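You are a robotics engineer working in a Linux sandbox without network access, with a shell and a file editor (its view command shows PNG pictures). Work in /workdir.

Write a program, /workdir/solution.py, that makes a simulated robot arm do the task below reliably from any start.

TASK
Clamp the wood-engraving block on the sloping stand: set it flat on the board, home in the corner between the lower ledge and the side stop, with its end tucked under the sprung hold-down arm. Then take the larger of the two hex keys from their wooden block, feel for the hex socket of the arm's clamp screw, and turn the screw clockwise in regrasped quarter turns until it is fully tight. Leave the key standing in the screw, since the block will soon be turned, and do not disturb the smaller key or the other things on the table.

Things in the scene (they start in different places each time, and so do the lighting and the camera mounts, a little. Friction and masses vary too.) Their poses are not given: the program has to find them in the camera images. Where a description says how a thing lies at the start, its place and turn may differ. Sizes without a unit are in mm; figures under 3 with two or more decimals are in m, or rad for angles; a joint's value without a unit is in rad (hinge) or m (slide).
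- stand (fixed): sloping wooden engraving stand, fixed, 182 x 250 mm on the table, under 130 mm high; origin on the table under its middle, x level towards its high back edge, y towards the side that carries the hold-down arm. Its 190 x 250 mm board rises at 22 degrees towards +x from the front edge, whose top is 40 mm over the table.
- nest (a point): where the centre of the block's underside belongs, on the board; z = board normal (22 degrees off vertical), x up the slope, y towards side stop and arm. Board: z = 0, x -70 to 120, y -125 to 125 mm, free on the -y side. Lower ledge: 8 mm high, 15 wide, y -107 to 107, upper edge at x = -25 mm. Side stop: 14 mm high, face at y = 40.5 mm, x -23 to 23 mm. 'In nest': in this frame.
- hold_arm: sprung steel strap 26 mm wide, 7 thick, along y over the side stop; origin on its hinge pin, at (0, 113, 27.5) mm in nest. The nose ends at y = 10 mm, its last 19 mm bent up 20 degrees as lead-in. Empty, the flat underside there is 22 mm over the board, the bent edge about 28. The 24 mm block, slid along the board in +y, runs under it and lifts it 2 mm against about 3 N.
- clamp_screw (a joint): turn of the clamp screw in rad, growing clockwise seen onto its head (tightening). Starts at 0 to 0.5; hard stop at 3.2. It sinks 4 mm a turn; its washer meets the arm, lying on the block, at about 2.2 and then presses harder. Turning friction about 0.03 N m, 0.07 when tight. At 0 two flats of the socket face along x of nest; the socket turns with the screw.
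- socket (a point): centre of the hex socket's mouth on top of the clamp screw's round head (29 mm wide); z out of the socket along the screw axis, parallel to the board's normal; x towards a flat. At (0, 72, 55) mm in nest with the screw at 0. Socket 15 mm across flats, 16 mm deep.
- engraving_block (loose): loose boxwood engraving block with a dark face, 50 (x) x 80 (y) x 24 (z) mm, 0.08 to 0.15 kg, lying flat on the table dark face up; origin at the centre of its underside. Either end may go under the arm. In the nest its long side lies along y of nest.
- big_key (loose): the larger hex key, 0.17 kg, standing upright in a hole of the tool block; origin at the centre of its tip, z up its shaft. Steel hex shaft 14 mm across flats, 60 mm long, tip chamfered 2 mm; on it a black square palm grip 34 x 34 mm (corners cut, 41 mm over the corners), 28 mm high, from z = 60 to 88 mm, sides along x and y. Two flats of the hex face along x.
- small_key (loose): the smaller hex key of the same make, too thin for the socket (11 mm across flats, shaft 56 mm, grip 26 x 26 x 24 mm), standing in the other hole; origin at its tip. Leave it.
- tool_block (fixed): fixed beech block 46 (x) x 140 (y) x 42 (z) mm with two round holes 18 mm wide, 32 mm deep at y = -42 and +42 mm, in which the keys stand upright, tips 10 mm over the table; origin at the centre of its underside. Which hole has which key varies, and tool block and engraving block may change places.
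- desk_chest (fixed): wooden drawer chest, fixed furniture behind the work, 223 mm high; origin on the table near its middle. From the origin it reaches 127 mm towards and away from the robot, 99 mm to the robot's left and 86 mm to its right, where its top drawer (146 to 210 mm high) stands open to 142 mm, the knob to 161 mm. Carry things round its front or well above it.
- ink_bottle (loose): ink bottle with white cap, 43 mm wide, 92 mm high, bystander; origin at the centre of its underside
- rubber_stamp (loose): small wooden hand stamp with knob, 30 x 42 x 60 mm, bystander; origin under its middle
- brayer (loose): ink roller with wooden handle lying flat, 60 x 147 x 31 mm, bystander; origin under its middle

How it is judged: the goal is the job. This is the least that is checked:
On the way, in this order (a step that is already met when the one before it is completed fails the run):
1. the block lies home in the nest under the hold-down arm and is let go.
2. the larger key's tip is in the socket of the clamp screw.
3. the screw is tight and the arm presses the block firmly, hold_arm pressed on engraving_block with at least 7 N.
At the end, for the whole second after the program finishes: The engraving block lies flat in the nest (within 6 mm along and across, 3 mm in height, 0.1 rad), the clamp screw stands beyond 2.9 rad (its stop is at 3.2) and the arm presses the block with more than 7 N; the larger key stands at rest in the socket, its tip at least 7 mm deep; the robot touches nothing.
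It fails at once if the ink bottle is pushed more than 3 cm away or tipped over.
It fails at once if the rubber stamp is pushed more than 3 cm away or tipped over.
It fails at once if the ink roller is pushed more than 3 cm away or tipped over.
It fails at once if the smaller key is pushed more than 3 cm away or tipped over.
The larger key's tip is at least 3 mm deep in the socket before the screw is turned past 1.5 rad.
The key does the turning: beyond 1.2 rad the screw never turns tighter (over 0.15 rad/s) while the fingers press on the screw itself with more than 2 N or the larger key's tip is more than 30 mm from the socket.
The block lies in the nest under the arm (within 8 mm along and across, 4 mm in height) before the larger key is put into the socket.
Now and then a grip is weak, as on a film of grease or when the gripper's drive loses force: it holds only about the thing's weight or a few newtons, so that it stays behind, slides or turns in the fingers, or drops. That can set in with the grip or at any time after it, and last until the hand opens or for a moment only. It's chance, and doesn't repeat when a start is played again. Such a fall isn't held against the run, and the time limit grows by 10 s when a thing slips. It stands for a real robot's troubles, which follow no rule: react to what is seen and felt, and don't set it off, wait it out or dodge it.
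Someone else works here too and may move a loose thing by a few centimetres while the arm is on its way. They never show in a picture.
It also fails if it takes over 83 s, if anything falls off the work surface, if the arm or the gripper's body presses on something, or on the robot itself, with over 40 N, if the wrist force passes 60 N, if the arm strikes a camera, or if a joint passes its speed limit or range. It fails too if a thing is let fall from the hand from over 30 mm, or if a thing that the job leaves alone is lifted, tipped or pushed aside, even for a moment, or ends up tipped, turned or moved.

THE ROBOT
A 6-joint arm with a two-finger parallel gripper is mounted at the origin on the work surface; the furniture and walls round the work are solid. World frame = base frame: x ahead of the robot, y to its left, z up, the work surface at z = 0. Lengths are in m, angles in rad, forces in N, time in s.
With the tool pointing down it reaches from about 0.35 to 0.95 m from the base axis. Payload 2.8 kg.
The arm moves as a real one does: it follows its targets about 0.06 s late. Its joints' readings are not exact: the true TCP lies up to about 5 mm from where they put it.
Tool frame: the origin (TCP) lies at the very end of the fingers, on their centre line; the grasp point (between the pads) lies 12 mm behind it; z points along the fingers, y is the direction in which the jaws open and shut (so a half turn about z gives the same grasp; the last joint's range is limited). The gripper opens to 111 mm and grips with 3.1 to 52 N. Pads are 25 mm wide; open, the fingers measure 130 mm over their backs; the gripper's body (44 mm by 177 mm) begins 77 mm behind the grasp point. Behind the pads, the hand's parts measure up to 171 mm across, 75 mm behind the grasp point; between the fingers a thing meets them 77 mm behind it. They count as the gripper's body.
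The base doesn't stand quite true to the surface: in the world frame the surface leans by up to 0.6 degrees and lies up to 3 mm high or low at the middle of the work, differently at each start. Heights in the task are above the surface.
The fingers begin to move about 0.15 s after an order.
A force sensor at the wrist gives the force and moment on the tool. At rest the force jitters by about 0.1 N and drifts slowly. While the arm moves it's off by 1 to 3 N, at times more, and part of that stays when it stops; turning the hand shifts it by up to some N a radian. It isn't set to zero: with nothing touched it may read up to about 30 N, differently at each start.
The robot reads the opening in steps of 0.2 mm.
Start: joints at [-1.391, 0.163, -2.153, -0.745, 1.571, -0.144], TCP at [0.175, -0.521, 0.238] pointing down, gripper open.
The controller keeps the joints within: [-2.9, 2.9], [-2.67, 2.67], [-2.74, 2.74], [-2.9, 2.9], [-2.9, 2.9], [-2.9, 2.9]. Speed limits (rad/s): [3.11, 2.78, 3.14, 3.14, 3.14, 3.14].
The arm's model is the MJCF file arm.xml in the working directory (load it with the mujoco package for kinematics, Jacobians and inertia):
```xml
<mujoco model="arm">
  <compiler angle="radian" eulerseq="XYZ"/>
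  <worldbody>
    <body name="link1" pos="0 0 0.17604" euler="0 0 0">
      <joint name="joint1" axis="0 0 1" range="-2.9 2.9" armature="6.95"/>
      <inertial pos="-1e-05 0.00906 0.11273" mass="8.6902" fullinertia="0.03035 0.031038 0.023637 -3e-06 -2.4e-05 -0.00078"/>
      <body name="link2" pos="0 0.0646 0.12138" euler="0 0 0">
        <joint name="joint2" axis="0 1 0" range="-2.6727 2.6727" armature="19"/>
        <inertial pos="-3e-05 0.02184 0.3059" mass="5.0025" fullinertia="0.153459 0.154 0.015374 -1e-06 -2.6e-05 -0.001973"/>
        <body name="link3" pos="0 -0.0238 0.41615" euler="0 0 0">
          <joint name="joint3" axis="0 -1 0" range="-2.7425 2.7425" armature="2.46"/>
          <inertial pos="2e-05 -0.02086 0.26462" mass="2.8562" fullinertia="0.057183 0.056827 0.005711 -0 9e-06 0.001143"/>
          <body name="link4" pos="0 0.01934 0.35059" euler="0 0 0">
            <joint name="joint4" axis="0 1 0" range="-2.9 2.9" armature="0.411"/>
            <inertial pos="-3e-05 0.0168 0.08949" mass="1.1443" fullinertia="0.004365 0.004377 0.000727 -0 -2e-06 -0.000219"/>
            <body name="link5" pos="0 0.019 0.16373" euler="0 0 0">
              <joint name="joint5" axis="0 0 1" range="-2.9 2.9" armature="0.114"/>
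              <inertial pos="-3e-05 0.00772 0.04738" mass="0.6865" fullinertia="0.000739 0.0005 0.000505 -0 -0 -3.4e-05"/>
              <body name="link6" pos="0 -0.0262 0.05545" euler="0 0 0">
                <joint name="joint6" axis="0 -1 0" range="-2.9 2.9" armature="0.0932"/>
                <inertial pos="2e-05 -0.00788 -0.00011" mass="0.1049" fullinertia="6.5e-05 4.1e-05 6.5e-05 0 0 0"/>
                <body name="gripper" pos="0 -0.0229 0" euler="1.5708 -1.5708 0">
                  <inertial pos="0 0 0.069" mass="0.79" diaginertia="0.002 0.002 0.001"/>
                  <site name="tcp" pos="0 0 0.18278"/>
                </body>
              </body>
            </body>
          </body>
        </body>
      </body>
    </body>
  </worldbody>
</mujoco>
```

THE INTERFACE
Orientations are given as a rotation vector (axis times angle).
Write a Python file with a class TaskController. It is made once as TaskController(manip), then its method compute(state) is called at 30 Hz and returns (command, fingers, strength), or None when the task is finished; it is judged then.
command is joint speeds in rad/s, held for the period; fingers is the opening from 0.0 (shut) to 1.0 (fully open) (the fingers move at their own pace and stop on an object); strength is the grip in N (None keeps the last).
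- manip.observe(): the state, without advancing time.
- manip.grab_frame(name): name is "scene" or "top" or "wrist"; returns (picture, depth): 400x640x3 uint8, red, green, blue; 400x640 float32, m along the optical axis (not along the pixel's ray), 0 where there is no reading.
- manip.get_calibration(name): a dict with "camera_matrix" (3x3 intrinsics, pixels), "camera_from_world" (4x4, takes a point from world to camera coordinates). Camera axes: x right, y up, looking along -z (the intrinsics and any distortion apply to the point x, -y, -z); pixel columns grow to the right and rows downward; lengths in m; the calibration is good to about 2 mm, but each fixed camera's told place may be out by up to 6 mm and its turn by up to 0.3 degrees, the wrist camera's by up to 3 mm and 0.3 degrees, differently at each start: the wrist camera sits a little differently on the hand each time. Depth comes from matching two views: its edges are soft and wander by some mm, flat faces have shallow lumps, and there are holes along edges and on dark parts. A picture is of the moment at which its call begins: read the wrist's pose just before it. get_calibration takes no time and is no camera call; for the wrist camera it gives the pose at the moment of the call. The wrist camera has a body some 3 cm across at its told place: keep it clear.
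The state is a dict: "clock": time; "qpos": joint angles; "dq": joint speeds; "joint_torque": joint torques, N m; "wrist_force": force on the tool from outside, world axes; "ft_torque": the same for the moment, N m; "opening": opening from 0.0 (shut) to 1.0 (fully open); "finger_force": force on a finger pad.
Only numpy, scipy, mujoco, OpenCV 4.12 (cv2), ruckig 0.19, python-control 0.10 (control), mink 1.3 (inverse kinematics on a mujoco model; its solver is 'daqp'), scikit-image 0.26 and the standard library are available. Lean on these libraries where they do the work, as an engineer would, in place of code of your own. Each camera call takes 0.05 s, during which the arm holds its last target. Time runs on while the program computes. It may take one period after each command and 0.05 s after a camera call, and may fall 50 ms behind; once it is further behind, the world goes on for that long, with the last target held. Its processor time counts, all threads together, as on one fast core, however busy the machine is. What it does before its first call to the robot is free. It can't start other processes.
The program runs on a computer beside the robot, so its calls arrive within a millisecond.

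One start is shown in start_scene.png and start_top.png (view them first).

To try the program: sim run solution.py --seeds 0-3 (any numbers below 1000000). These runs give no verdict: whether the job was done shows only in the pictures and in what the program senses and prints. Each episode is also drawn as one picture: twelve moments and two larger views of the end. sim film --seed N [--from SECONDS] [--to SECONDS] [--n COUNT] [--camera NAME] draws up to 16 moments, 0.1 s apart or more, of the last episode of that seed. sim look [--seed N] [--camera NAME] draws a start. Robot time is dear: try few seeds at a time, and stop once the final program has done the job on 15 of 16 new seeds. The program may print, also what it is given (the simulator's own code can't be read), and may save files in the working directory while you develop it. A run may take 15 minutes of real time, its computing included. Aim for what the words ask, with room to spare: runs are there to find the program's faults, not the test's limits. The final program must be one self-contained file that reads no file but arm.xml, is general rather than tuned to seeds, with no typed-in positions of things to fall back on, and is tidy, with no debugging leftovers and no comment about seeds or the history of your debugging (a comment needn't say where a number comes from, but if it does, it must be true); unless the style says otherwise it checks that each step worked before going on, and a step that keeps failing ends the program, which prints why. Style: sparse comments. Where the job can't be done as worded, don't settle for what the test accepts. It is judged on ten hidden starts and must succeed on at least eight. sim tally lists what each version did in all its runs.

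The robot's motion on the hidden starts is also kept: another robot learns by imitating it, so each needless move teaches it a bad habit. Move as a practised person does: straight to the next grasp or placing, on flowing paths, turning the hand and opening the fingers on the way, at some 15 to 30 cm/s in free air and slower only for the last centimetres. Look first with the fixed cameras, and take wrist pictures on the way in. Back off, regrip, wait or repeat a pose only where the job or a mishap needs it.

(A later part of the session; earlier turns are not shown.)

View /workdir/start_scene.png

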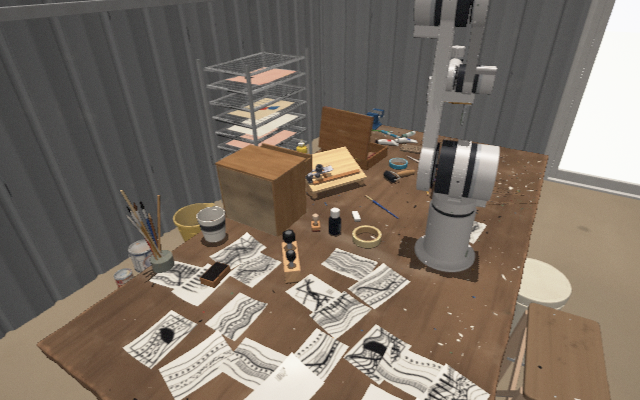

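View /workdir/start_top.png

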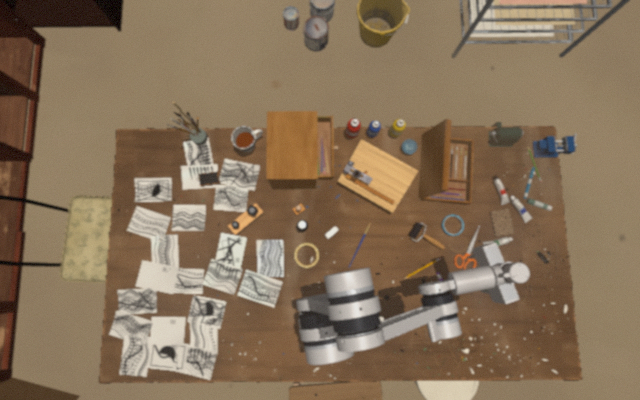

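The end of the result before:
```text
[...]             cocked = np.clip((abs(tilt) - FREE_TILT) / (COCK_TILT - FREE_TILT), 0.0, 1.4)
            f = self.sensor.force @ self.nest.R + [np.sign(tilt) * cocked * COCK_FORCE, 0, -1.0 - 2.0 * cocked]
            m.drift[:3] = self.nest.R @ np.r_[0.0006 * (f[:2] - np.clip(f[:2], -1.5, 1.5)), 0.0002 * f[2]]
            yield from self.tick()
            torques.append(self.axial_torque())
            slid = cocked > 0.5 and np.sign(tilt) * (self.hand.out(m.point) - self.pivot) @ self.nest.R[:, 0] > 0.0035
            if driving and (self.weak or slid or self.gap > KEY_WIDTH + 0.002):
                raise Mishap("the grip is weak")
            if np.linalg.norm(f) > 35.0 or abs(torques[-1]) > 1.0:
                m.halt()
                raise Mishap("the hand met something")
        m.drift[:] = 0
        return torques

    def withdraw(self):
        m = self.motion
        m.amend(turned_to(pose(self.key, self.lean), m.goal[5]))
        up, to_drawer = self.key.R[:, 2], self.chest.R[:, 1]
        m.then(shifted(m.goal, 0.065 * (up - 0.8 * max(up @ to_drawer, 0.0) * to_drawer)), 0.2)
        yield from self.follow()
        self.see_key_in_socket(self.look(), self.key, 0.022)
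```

```bash
cd /workdir && cat > dev/e25.py <<'E'
from ed import Ed
e=Ed()
e.rep("if np.linalg.norm(stroke.delta[:3]) > 0.015:","if stroke.duration > 0.5:")
e.rep('''    def travel(self''','''    def turn_from(self, x, preferred):
        """How far a grasp is turned from a preferred yaw or, if the hand is bound for that place already, from it."""
        goal = self.motion.goal
        return abs(x[5] - (goal[5] if np.linalg.norm(goal[:2] - x[:2]) < 0.1 else preferred))

    def travel(self''')
e.rep("0.004 * abs(x[5] - home.yaw)","0.004 * self.turn_from(x, home.yaw)")
e.rep('''        return max(poses, key=lambda x: min(self.clearance(x, KEY_GAP, columns), 0.025) - 0.005 * abs(x[5] - ahead))
''','''        merits = [min(self.clearance(x, KEY_GAP, columns), 0.025) - 0.005 * self.turn_from(x, ahead) for x in poses]
        return poses[np.argmax(merits)]
''')
e.rep('''        hand = self.arm.hand(self.manip.observe()["qpos"])
''','''        hand = self.arm.hand(self.manip.observe()["qpos"]) if name == "wrist" else None
''')
e.rep('''        if name == "wrist":
            view.shift''','''        if hand:
            view.shift''')
e.s=e.s.replace("if view.hand.p[2] + 0.3 > view.camera.p[2]:","if view.hand:")
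e.rep('''"""One colour and depth picture, with the camera's pose."""''','''"""One colour and depth picture, with the camera's pose and, for the wrist camera, the hand's."""''')
e.rep("self.check_home(view, 0.0025)","self.check_home(view)")
e.rep("def check_home(self, view, tolerance):","def check_home(self, view):")
e.rep("off > tolerance","off > 0.0025")
e.save()
w=Ed('/workdir/dev/wrap.py'); w.rep("hand=tuple(v.hand),colour","hand=tuple(v.hand or WORLD),colour"); w.save()
E
PYTHONPATH=dev python dev/e25.py; awk 'length>120{print FNR": "length}' solution.py; sim run solution.py --seeds 100-103
```

```text
seed 100: ran (32.71 s, 0.16 s of it while the program computed)
  peaks (forces smoothed over 0.04 s; joint_speed as a share of its limit): {'wrist_N': 19.18, 'joint_speed': 0.5}
  printed:
    Done: the block is home, the screw is tight at about 3.20 rad and the key stands in it.
seed 101: ran (32.07 s, 0.16 s of it while the program computed)
  peaks (forces smoothed over 0.04 s; joint_speed as a share of its limit): {'wrist_N': 15.33, 'joint_speed': 0.43}
  printed:
    Done: the block is home, the screw is tight at about 3.22 rad and the key stands in it.
seed 102: ran (32.47 s, 0.16 s of it while the program computed)
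  peaks (forces smoothed over 0.04 s; joint_speed as a share of its limit): {'wrist_N': 13.15, 'joint_speed': 0.5}; upsets: ['engraving_block was moved 26 mm at 3.8 s']
  printed:
    Done: the block is home, the screw is tight at about 3.15 rad and the key stands in it.
seed 103: ran (33.2 s, 0.15 s of it while the program computed)
  peaks (forces smoothed over 0.04 s; joint_speed as a share of its limit): {'wrist_N': 14.82, 'joint_speed': 0.47}; upsets: ['engraving_block was moved 18 mm at 3.3 s']
  printed:
    Done: the block is home, the screw is tight at about 3.23 rad and the key stands in it.
seed 100 drawn, picture: /workdir/pics/film_81_100.png
seed 101 drawn, picture: /workdir/pics/film_81_101.png
seed 102 drawn, picture: /workdir/pics/film_81_102.png
seed 103 drawn, picture: /workdir/pics/film_81_103.png
4 run
```

View /workdir/pics/film_81_100.png

```bash
cd /workdir && cat > dev/ends.py <<'E'
import sys,glob,cv2,numpy as np
ims=[cv2.imread(max(glob.glob(f'/workdir/pics/film_*_{s}.png'),key=lambda f:int(f.split('_')[-2])))[675:] for s in sys.argv[1:]]
ims=[np.hstack([i[:,:600],cv2.resize(i[110:290,840:1080],(600,450),interpolation=cv2.INTER_CUBIC)]) for i in ims]
cv2.imwrite('/workdir/pics/a.png',np.vstack(ims))
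E
python dev/ends.py 101 102 103
```

View /workdir/pics/a.png

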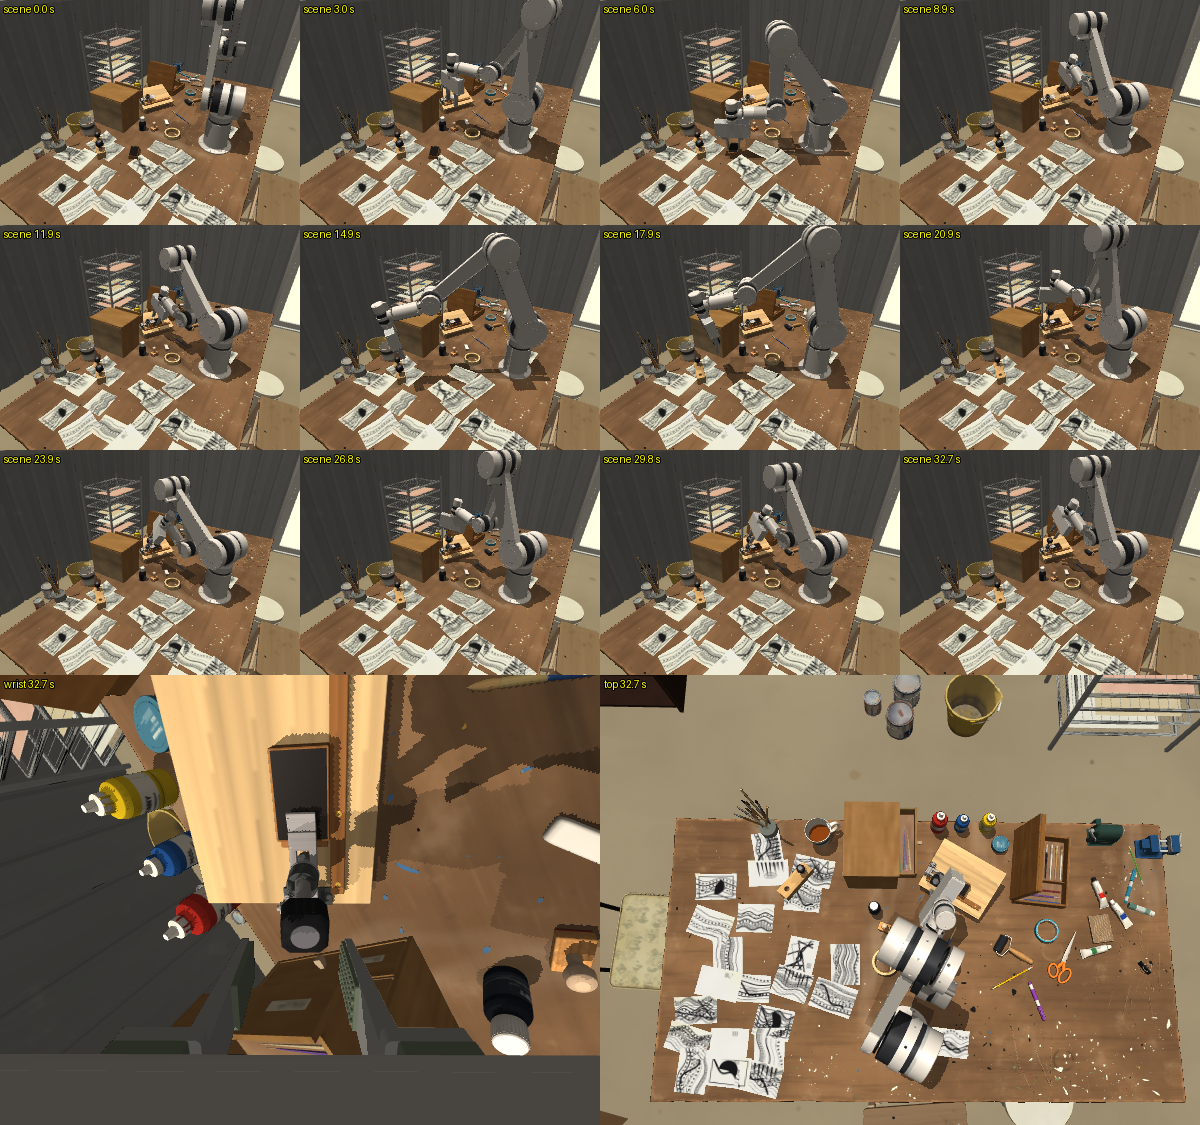

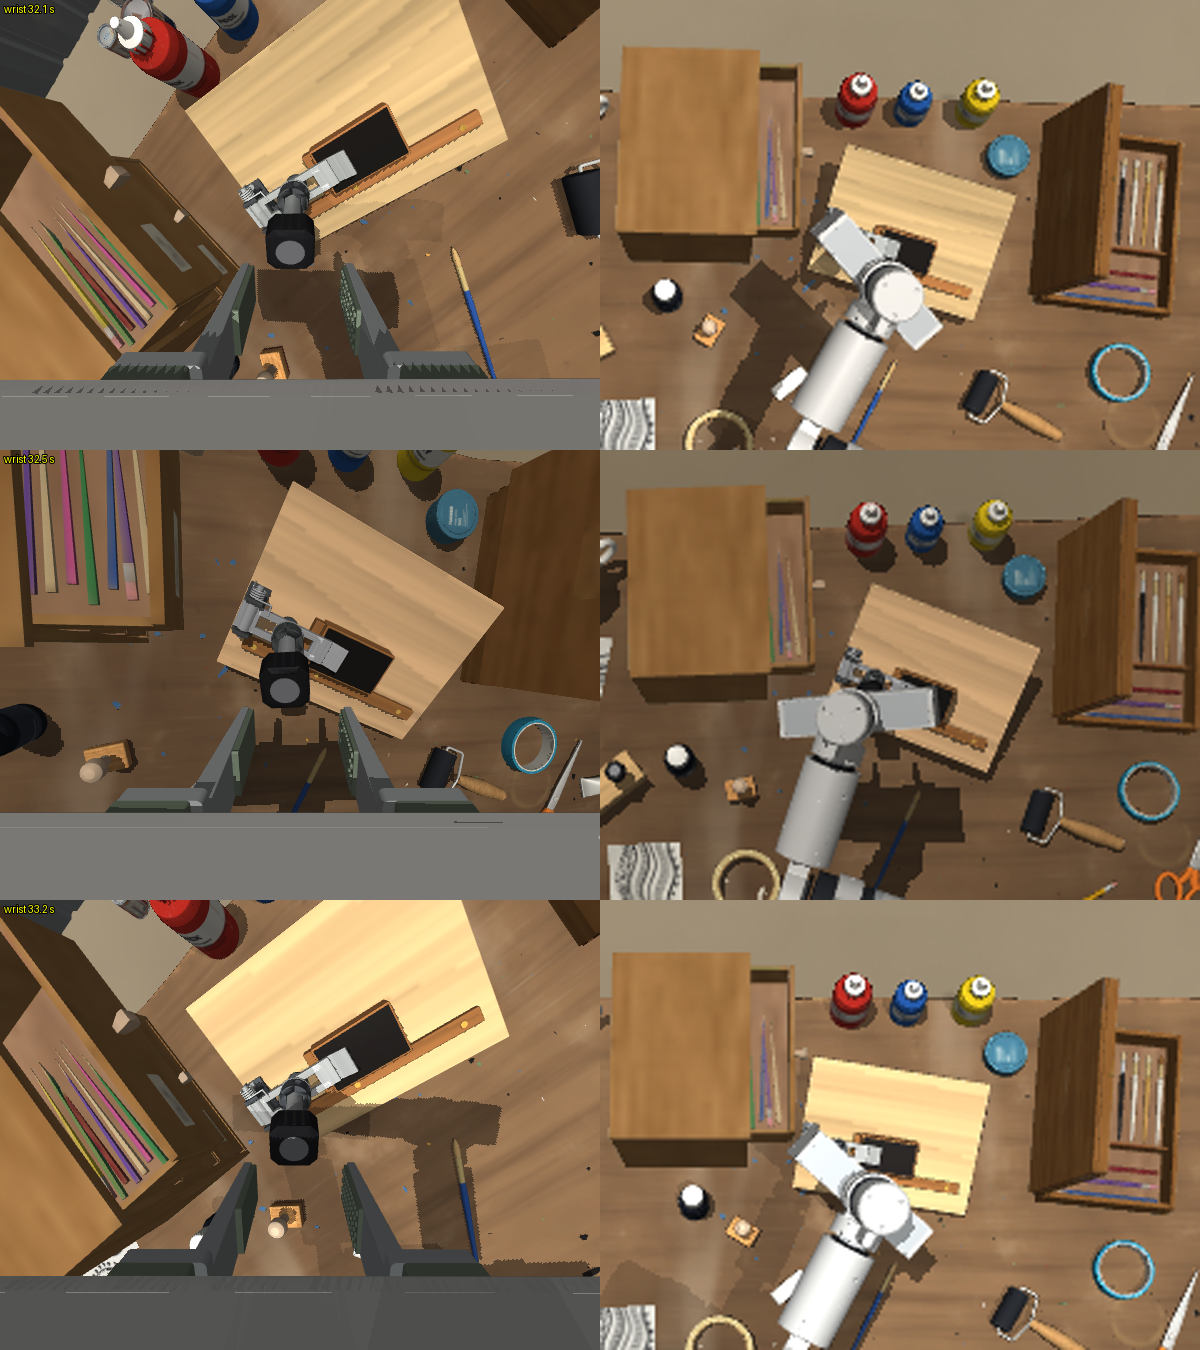

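```bash
cd /workdir && sim run solution.py --seeds 104-109
```

```text
seed 104: ran (32.53 s, 0.15 s of it while the program computed)
  peaks (forces smoothed over 0.04 s; joint_speed as a share of its limit): {'wrist_N': 14.23, 'joint_speed': 0.5}
  printed:
    Done: the block is home, the screw is tight at about 3.21 rad and the key stands in it.
seed 105: ran (31.86 s, 0.14 s of it while the program computed)
  peaks (forces smoothed over 0.04 s; joint_speed as a share of its limit): {'wrist_N': 12.77, 'joint_speed': 0.62}; upsets: ['engraving_block was moved 29 mm at 3.8 s']
  printed:
    Done: the block is home, the screw is tight at about 3.16 rad and the key stands in it.
seed 106: ran (35.84 s, 0.14 s of it while the program computed)
  peaks (forces smoothed over 0.04 s; joint_speed as a share of its limit): {'wrist_N': 15.42, 'joint_speed': 0.5}
  printed:
    27.5 s: the grip is weak
    Done: the block is home, the screw is tight at about 3.20 rad and the key stands in it.
seed 107: ran (32.73 s, 0.15 s of it while the program computed)
  peaks (forces smoothed over 0.04 s; joint_speed as a share of its limit): {'wrist_N': 14.16, 'joint_speed': 0.47}
  printed:
    Done: the block is home, the screw is tight at about 3.17 rad and the key stands in it.
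seed 108: ran (32.26 s, 0.14 s of it while the program computed)
  peaks (forces smoothed over 0.04 s; joint_speed as a share of its limit): {'wrist_N': 16.57, 'joint_speed': 0.44}; upsets: ['engraving_block was moved 27 mm at 3.3 s']
  printed:
    Done: the block is home, the screw is tight at about 3.19 rad and the key stands in it.
seed 109: ran (34.24 s, 0.14 s of it while the program computed)
  peaks (forces smoothed over 0.04 s; joint_speed as a share of its limit): {'wrist_N': 20.15, 'joint_speed': 0.58}
  printed:
    26.1 s: the grip is weak
    Done: the block is home, the screw is tight at about 3.22 rad and the key stands in it.
seed 104 drawn, picture: /workdir/pics/film_87_104.png
seed 105 drawn, picture: /workdir/pics/film_87_105.png
seed 106 drawn, picture: /workdir/pics/film_87_106.png
seed 107 drawn, picture: /workdir/pics/film_87_107.png
seed 108 drawn, picture: /workdir/pics/film_87_108.png
seed 109 drawn, picture: /workdir/pics/film_87_109.png
6 run
```

```bash
cd /workdir && cat > dev/ends.py <<'E'
import sys,glob,cv2,numpy as np
ims=[cv2.imread(max(glob.glob(f'/workdir/pics/film_*_{s}.png'),key=lambda f:int(f.split('_')[-2])))[675:,:600] for s in sys.argv[1:]]
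cv2.imwrite('/workdir/pics/a.png',np.vstack([np.hstack(ims[:3]),np.hstack(ims[3:])]))
E
python dev/ends.py 104 105 106 107 108 109
```

View /workdir/pics/a.png

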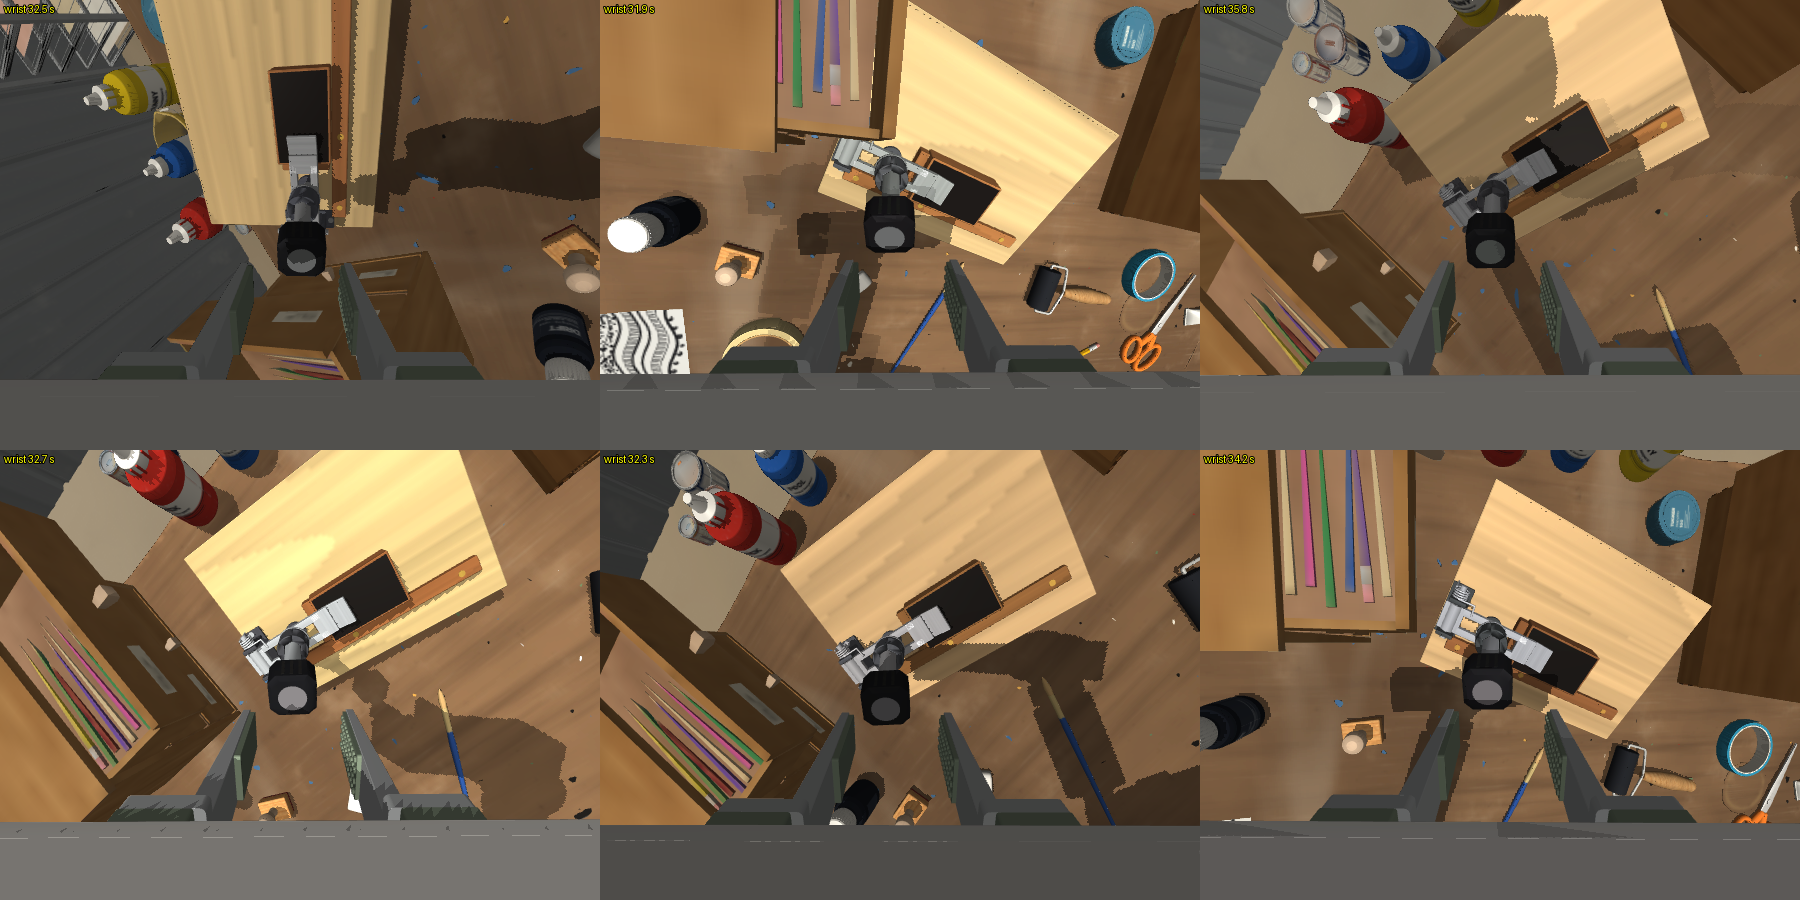

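```bash
cd /workdir && sim tally | tail -3; sim run solution.py --seeds 110-115 && python dev/ends.py 110 111 112 113 114 115
```

```text
version 27, dev/logged.py: 1 runs, on seeds 46; peak wrist force 16 N, highest fall 0 mm, largest shift of a thing to be left alone 0 mm
version 28, dev/logged.py: 1 runs, on seeds 45; peak wrist force 23 N, highest fall 0 mm, largest shift of a thing to be left alone 0 mm
version 29, solution.py as it stands: 10 runs, on seeds 100-109; peak wrist force 20 N, highest fall 0 mm, largest shift of a thing to be left alone 0 mm
seed 110: ran (34.84 s, 0.14 s of it while the program computed)
  peaks (forces smoothed over 0.04 s; joint_speed as a share of its limit): {'wrist_N': 22.31, 'joint_speed': 0.51}
  printed:
    27.3 s: the grip is weak
    Done: the block is home, the screw is tight at about 3.21 rad and the key stands in it.
seed 111: ran (38.08 s, 0.16 s of it while the program computed)
  peaks (forces smoothed over 0.04 s; joint_speed as a share of its limit): {'wrist_N': 23.0, 'joint_speed': 0.5}
  printed:
    30.0 s: the key slipped in the socket
    Done: the block is home, the screw is tight at about 3.21 rad and the key stands in it.
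seed 112: ran (32.06 s, 0.17 s of it while the program computed)
  peaks (forces smoothed over 0.04 s; joint_speed as a share of its limit): {'wrist_N': 14.37, 'joint_speed': 0.44}
  printed:
    Done: the block is home, the screw is tight at about 3.19 rad and the key stands in it.
seed 113: ran (32.65 s, 0.17 s of it while the program computed)
  peaks (forces smoothed over 0.04 s; joint_speed as a share of its limit): {'wrist_N': 14.51, 'joint_speed': 0.43}
  printed:
    Done: the block is home, the screw is tight at about 3.20 rad and the key stands in it.
seed 114: ran (34.15 s, 0.15 s of it while the program computed)
  peaks (forces smoothed over 0.04 s; joint_speed as a share of its limit): {'wrist_N': 15.44, 'joint_speed': 0.45}
  printed:
    25.9 s: the grip is weak
    Done: the block is home, the screw is tight at about 3.20 rad and the key stands in it.
seed 115: ran (37.85 s, 0.15 s of it while the program computed)
  peaks (forces smoothed over 0.04 s; joint_speed as a share of its limit): {'wrist_N': 14.57, 'joint_speed': 0.43}
  printed:
    6.8 s: the grip is weak
    8.7 s: the grip is weak
    29.6 s: the grip is weak
    Done: the block is home, the screw is tight at about 3.20 rad and the key stands in it.
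seed 110 drawn, picture: /workdir/pics/film_93_110.png
seed 111 drawn, picture: /workdir/pics/film_93_111.png
seed 112 drawn, picture: /workdir/pics/film_93_112.png
seed 113 drawn, picture: /workdir/pics/film_93_113.png
seed 114 drawn, picture: /workdir/pics/film_93_114.png
seed 115 drawn, picture: /workdir/pics/film_93_115.png
6 run
```

View /workdir/pics/a.png

```bash
cd /workdir && sim tally | cut -c1-200; grep -nE "print\(|open\(|seed|pickle|#" solution.py
```

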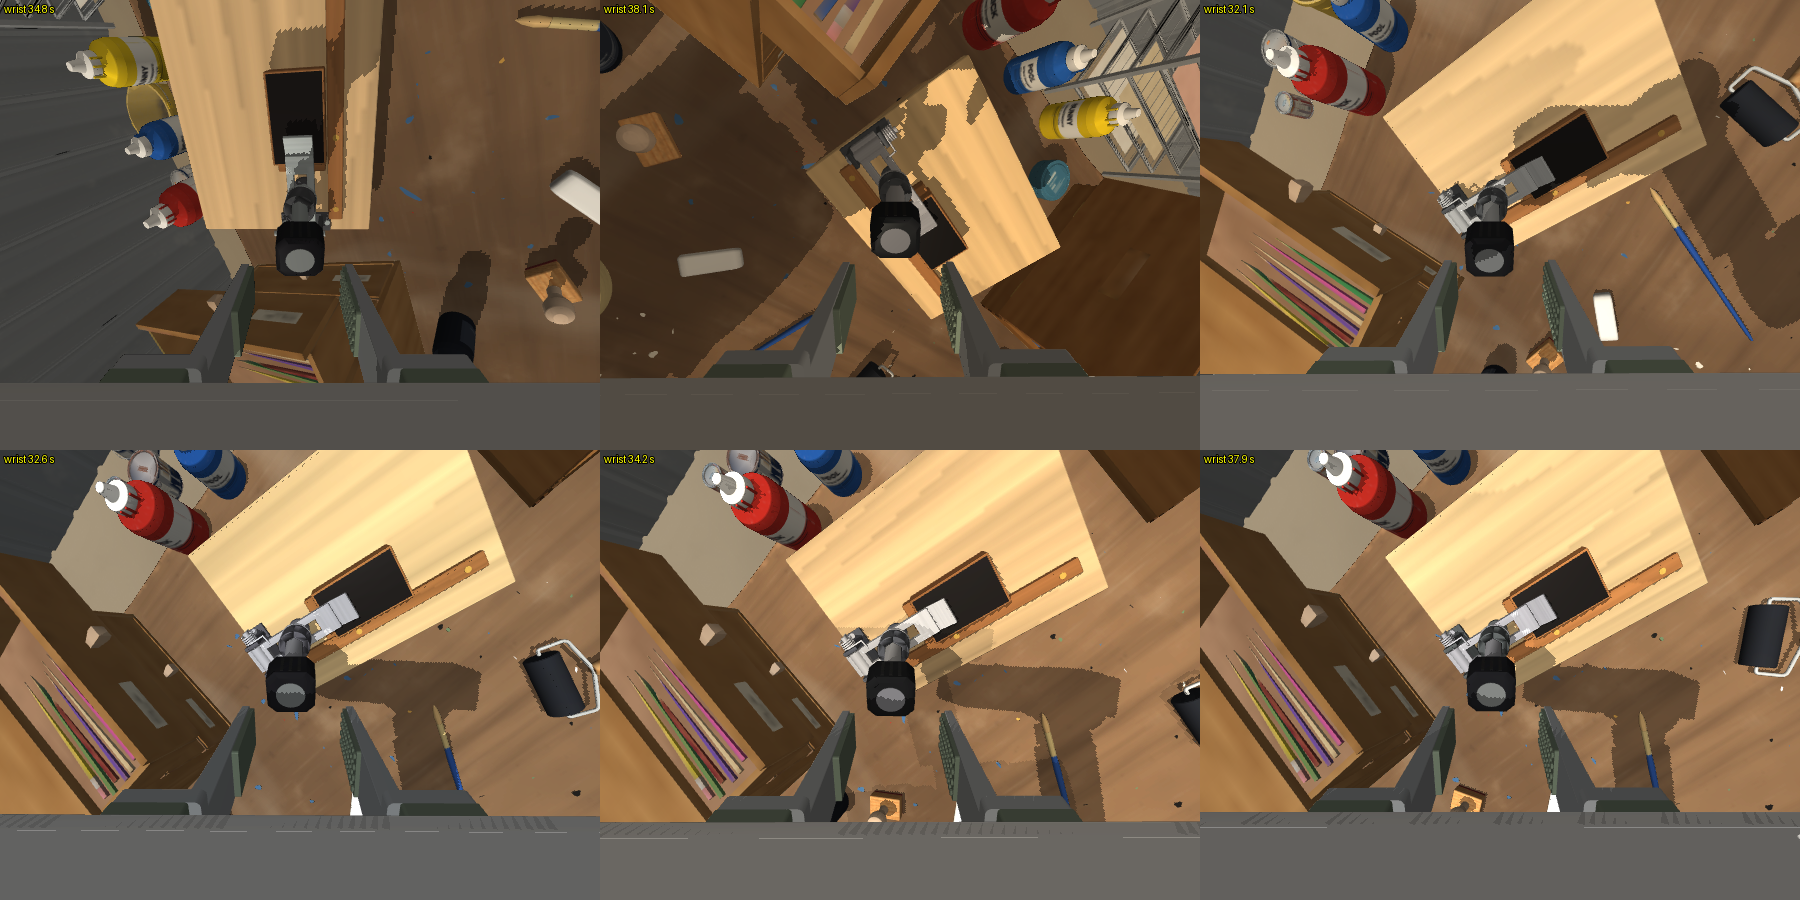

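```text
versions 1-17: 66 runs
version 18, dev/logged.py: 1 runs, on seeds 41; peak wrist force 17 N, highest fall 83 mm, largest shift of a thing to be left alone 6 mm
version 19, dev/logged.py: 1 runs, on seeds 42; peak wrist force 43 N, highest fall 8 mm, largest shift of a thing to be left alone 0 mm
version 20, dev/logged.py: 1 runs, on seeds 42; peak wrist force 22 N, highest fall 7 mm, largest shift of a thing to be left alone 8 mm
version 21, dev/logged.py: 1 runs, on seeds 40; peak wrist force 15 N, highest fall 112 mm, largest shift of a thing to be left alone 3 mm
version 22, dev/logged.py: 1 runs, on seeds 43; peak wrist force 15 N, highest fall 0 mm, largest shift of a thing to be left alone 0 mm
version 23, dev/logged.py: 1 runs, on seeds 44; peak wrist force 18 N, highest fall 0 mm, largest shift of a thing to be left alone 0 mm
version 24, dev/logged.py: 1 runs, on seeds 43; peak wrist force 31 N, highest fall 0 mm, largest shift of a thing to be left alone 0 mm
version 25, dev/logged.py: 1 runs, on seeds 44; peak wrist force 21 N, highest fall 0 mm, largest shift of a thing to be left alone 0 mm
version 26, dev/logged.py: 1 runs, on seeds 45; peak wrist force 8 N, highest fall 0 mm, largest shift of a thing to be left alone 0 mm
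version 27, dev/logged.py: 1 runs, on seeds 46; peak wrist force 16 N, highest fall 0 mm, largest shift of a thing to be left alone 0 mm
version 28, dev/logged.py: 1 runs, on seeds 45; peak wrist force 23 N, highest fall 0 mm, largest shift of a thing to be left alone 0 mm
version 29, solution.py as it stands: 16 runs, on seeds 100-115; peak wrist force 23 N, highest fall 0 mm, largest shift of a thing to be left alone 0 mm
33:KEY_LYING = 0.165  # slope of a key that rests on its tip and grip
43:BLOCK_PINCH = 0.012  # fingertips over the block's underside, clear of the ledge
48:# The key is loose in the socket: it rests tilted downhill, and it lags and leads the screw.
51:# Held straight it slips before the screw is tight, so for the last stretch it is cocked and pressed aside.
65:# ---------------------------------------------------------------- geometry
158:# ---------------------------------------------------------------- vision
251:        # Seen aslant, the top of the near wall passes for a part of the face.
472:# ---------------------------------------------------------------- touch
483:        # A force fixed in the hand, steady forces on levers fixed in the hand, and a constant.
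507:# ---------------------------------------------------------------- motion
679:# ---------------------------------------------------------------- the job
687:        self.held = None  # width of the thing in the fingers
688:        self.lean = 0.0  # the hand's lean against that thing
692:        self.phase = None  # once the key is in the socket: its turn on the screw's scale, plus the hand's yaw
706:            print(f"Stopped: {why}")
724:        print(f"Done: the block is home, the screw is tight at about {self.screw:.2f} rad and the key stands in it.")
734:                print(f"{self.state['clock']:.1f} s: {why}")
737:    # senses
763:    # planning
813:    # moves
942:    # the block
1090:    # the key
1209:        # A loose key settles square in the socket and so shows the screw's turn; past the stop it has jumped a flat.
1292:    # the screw
```

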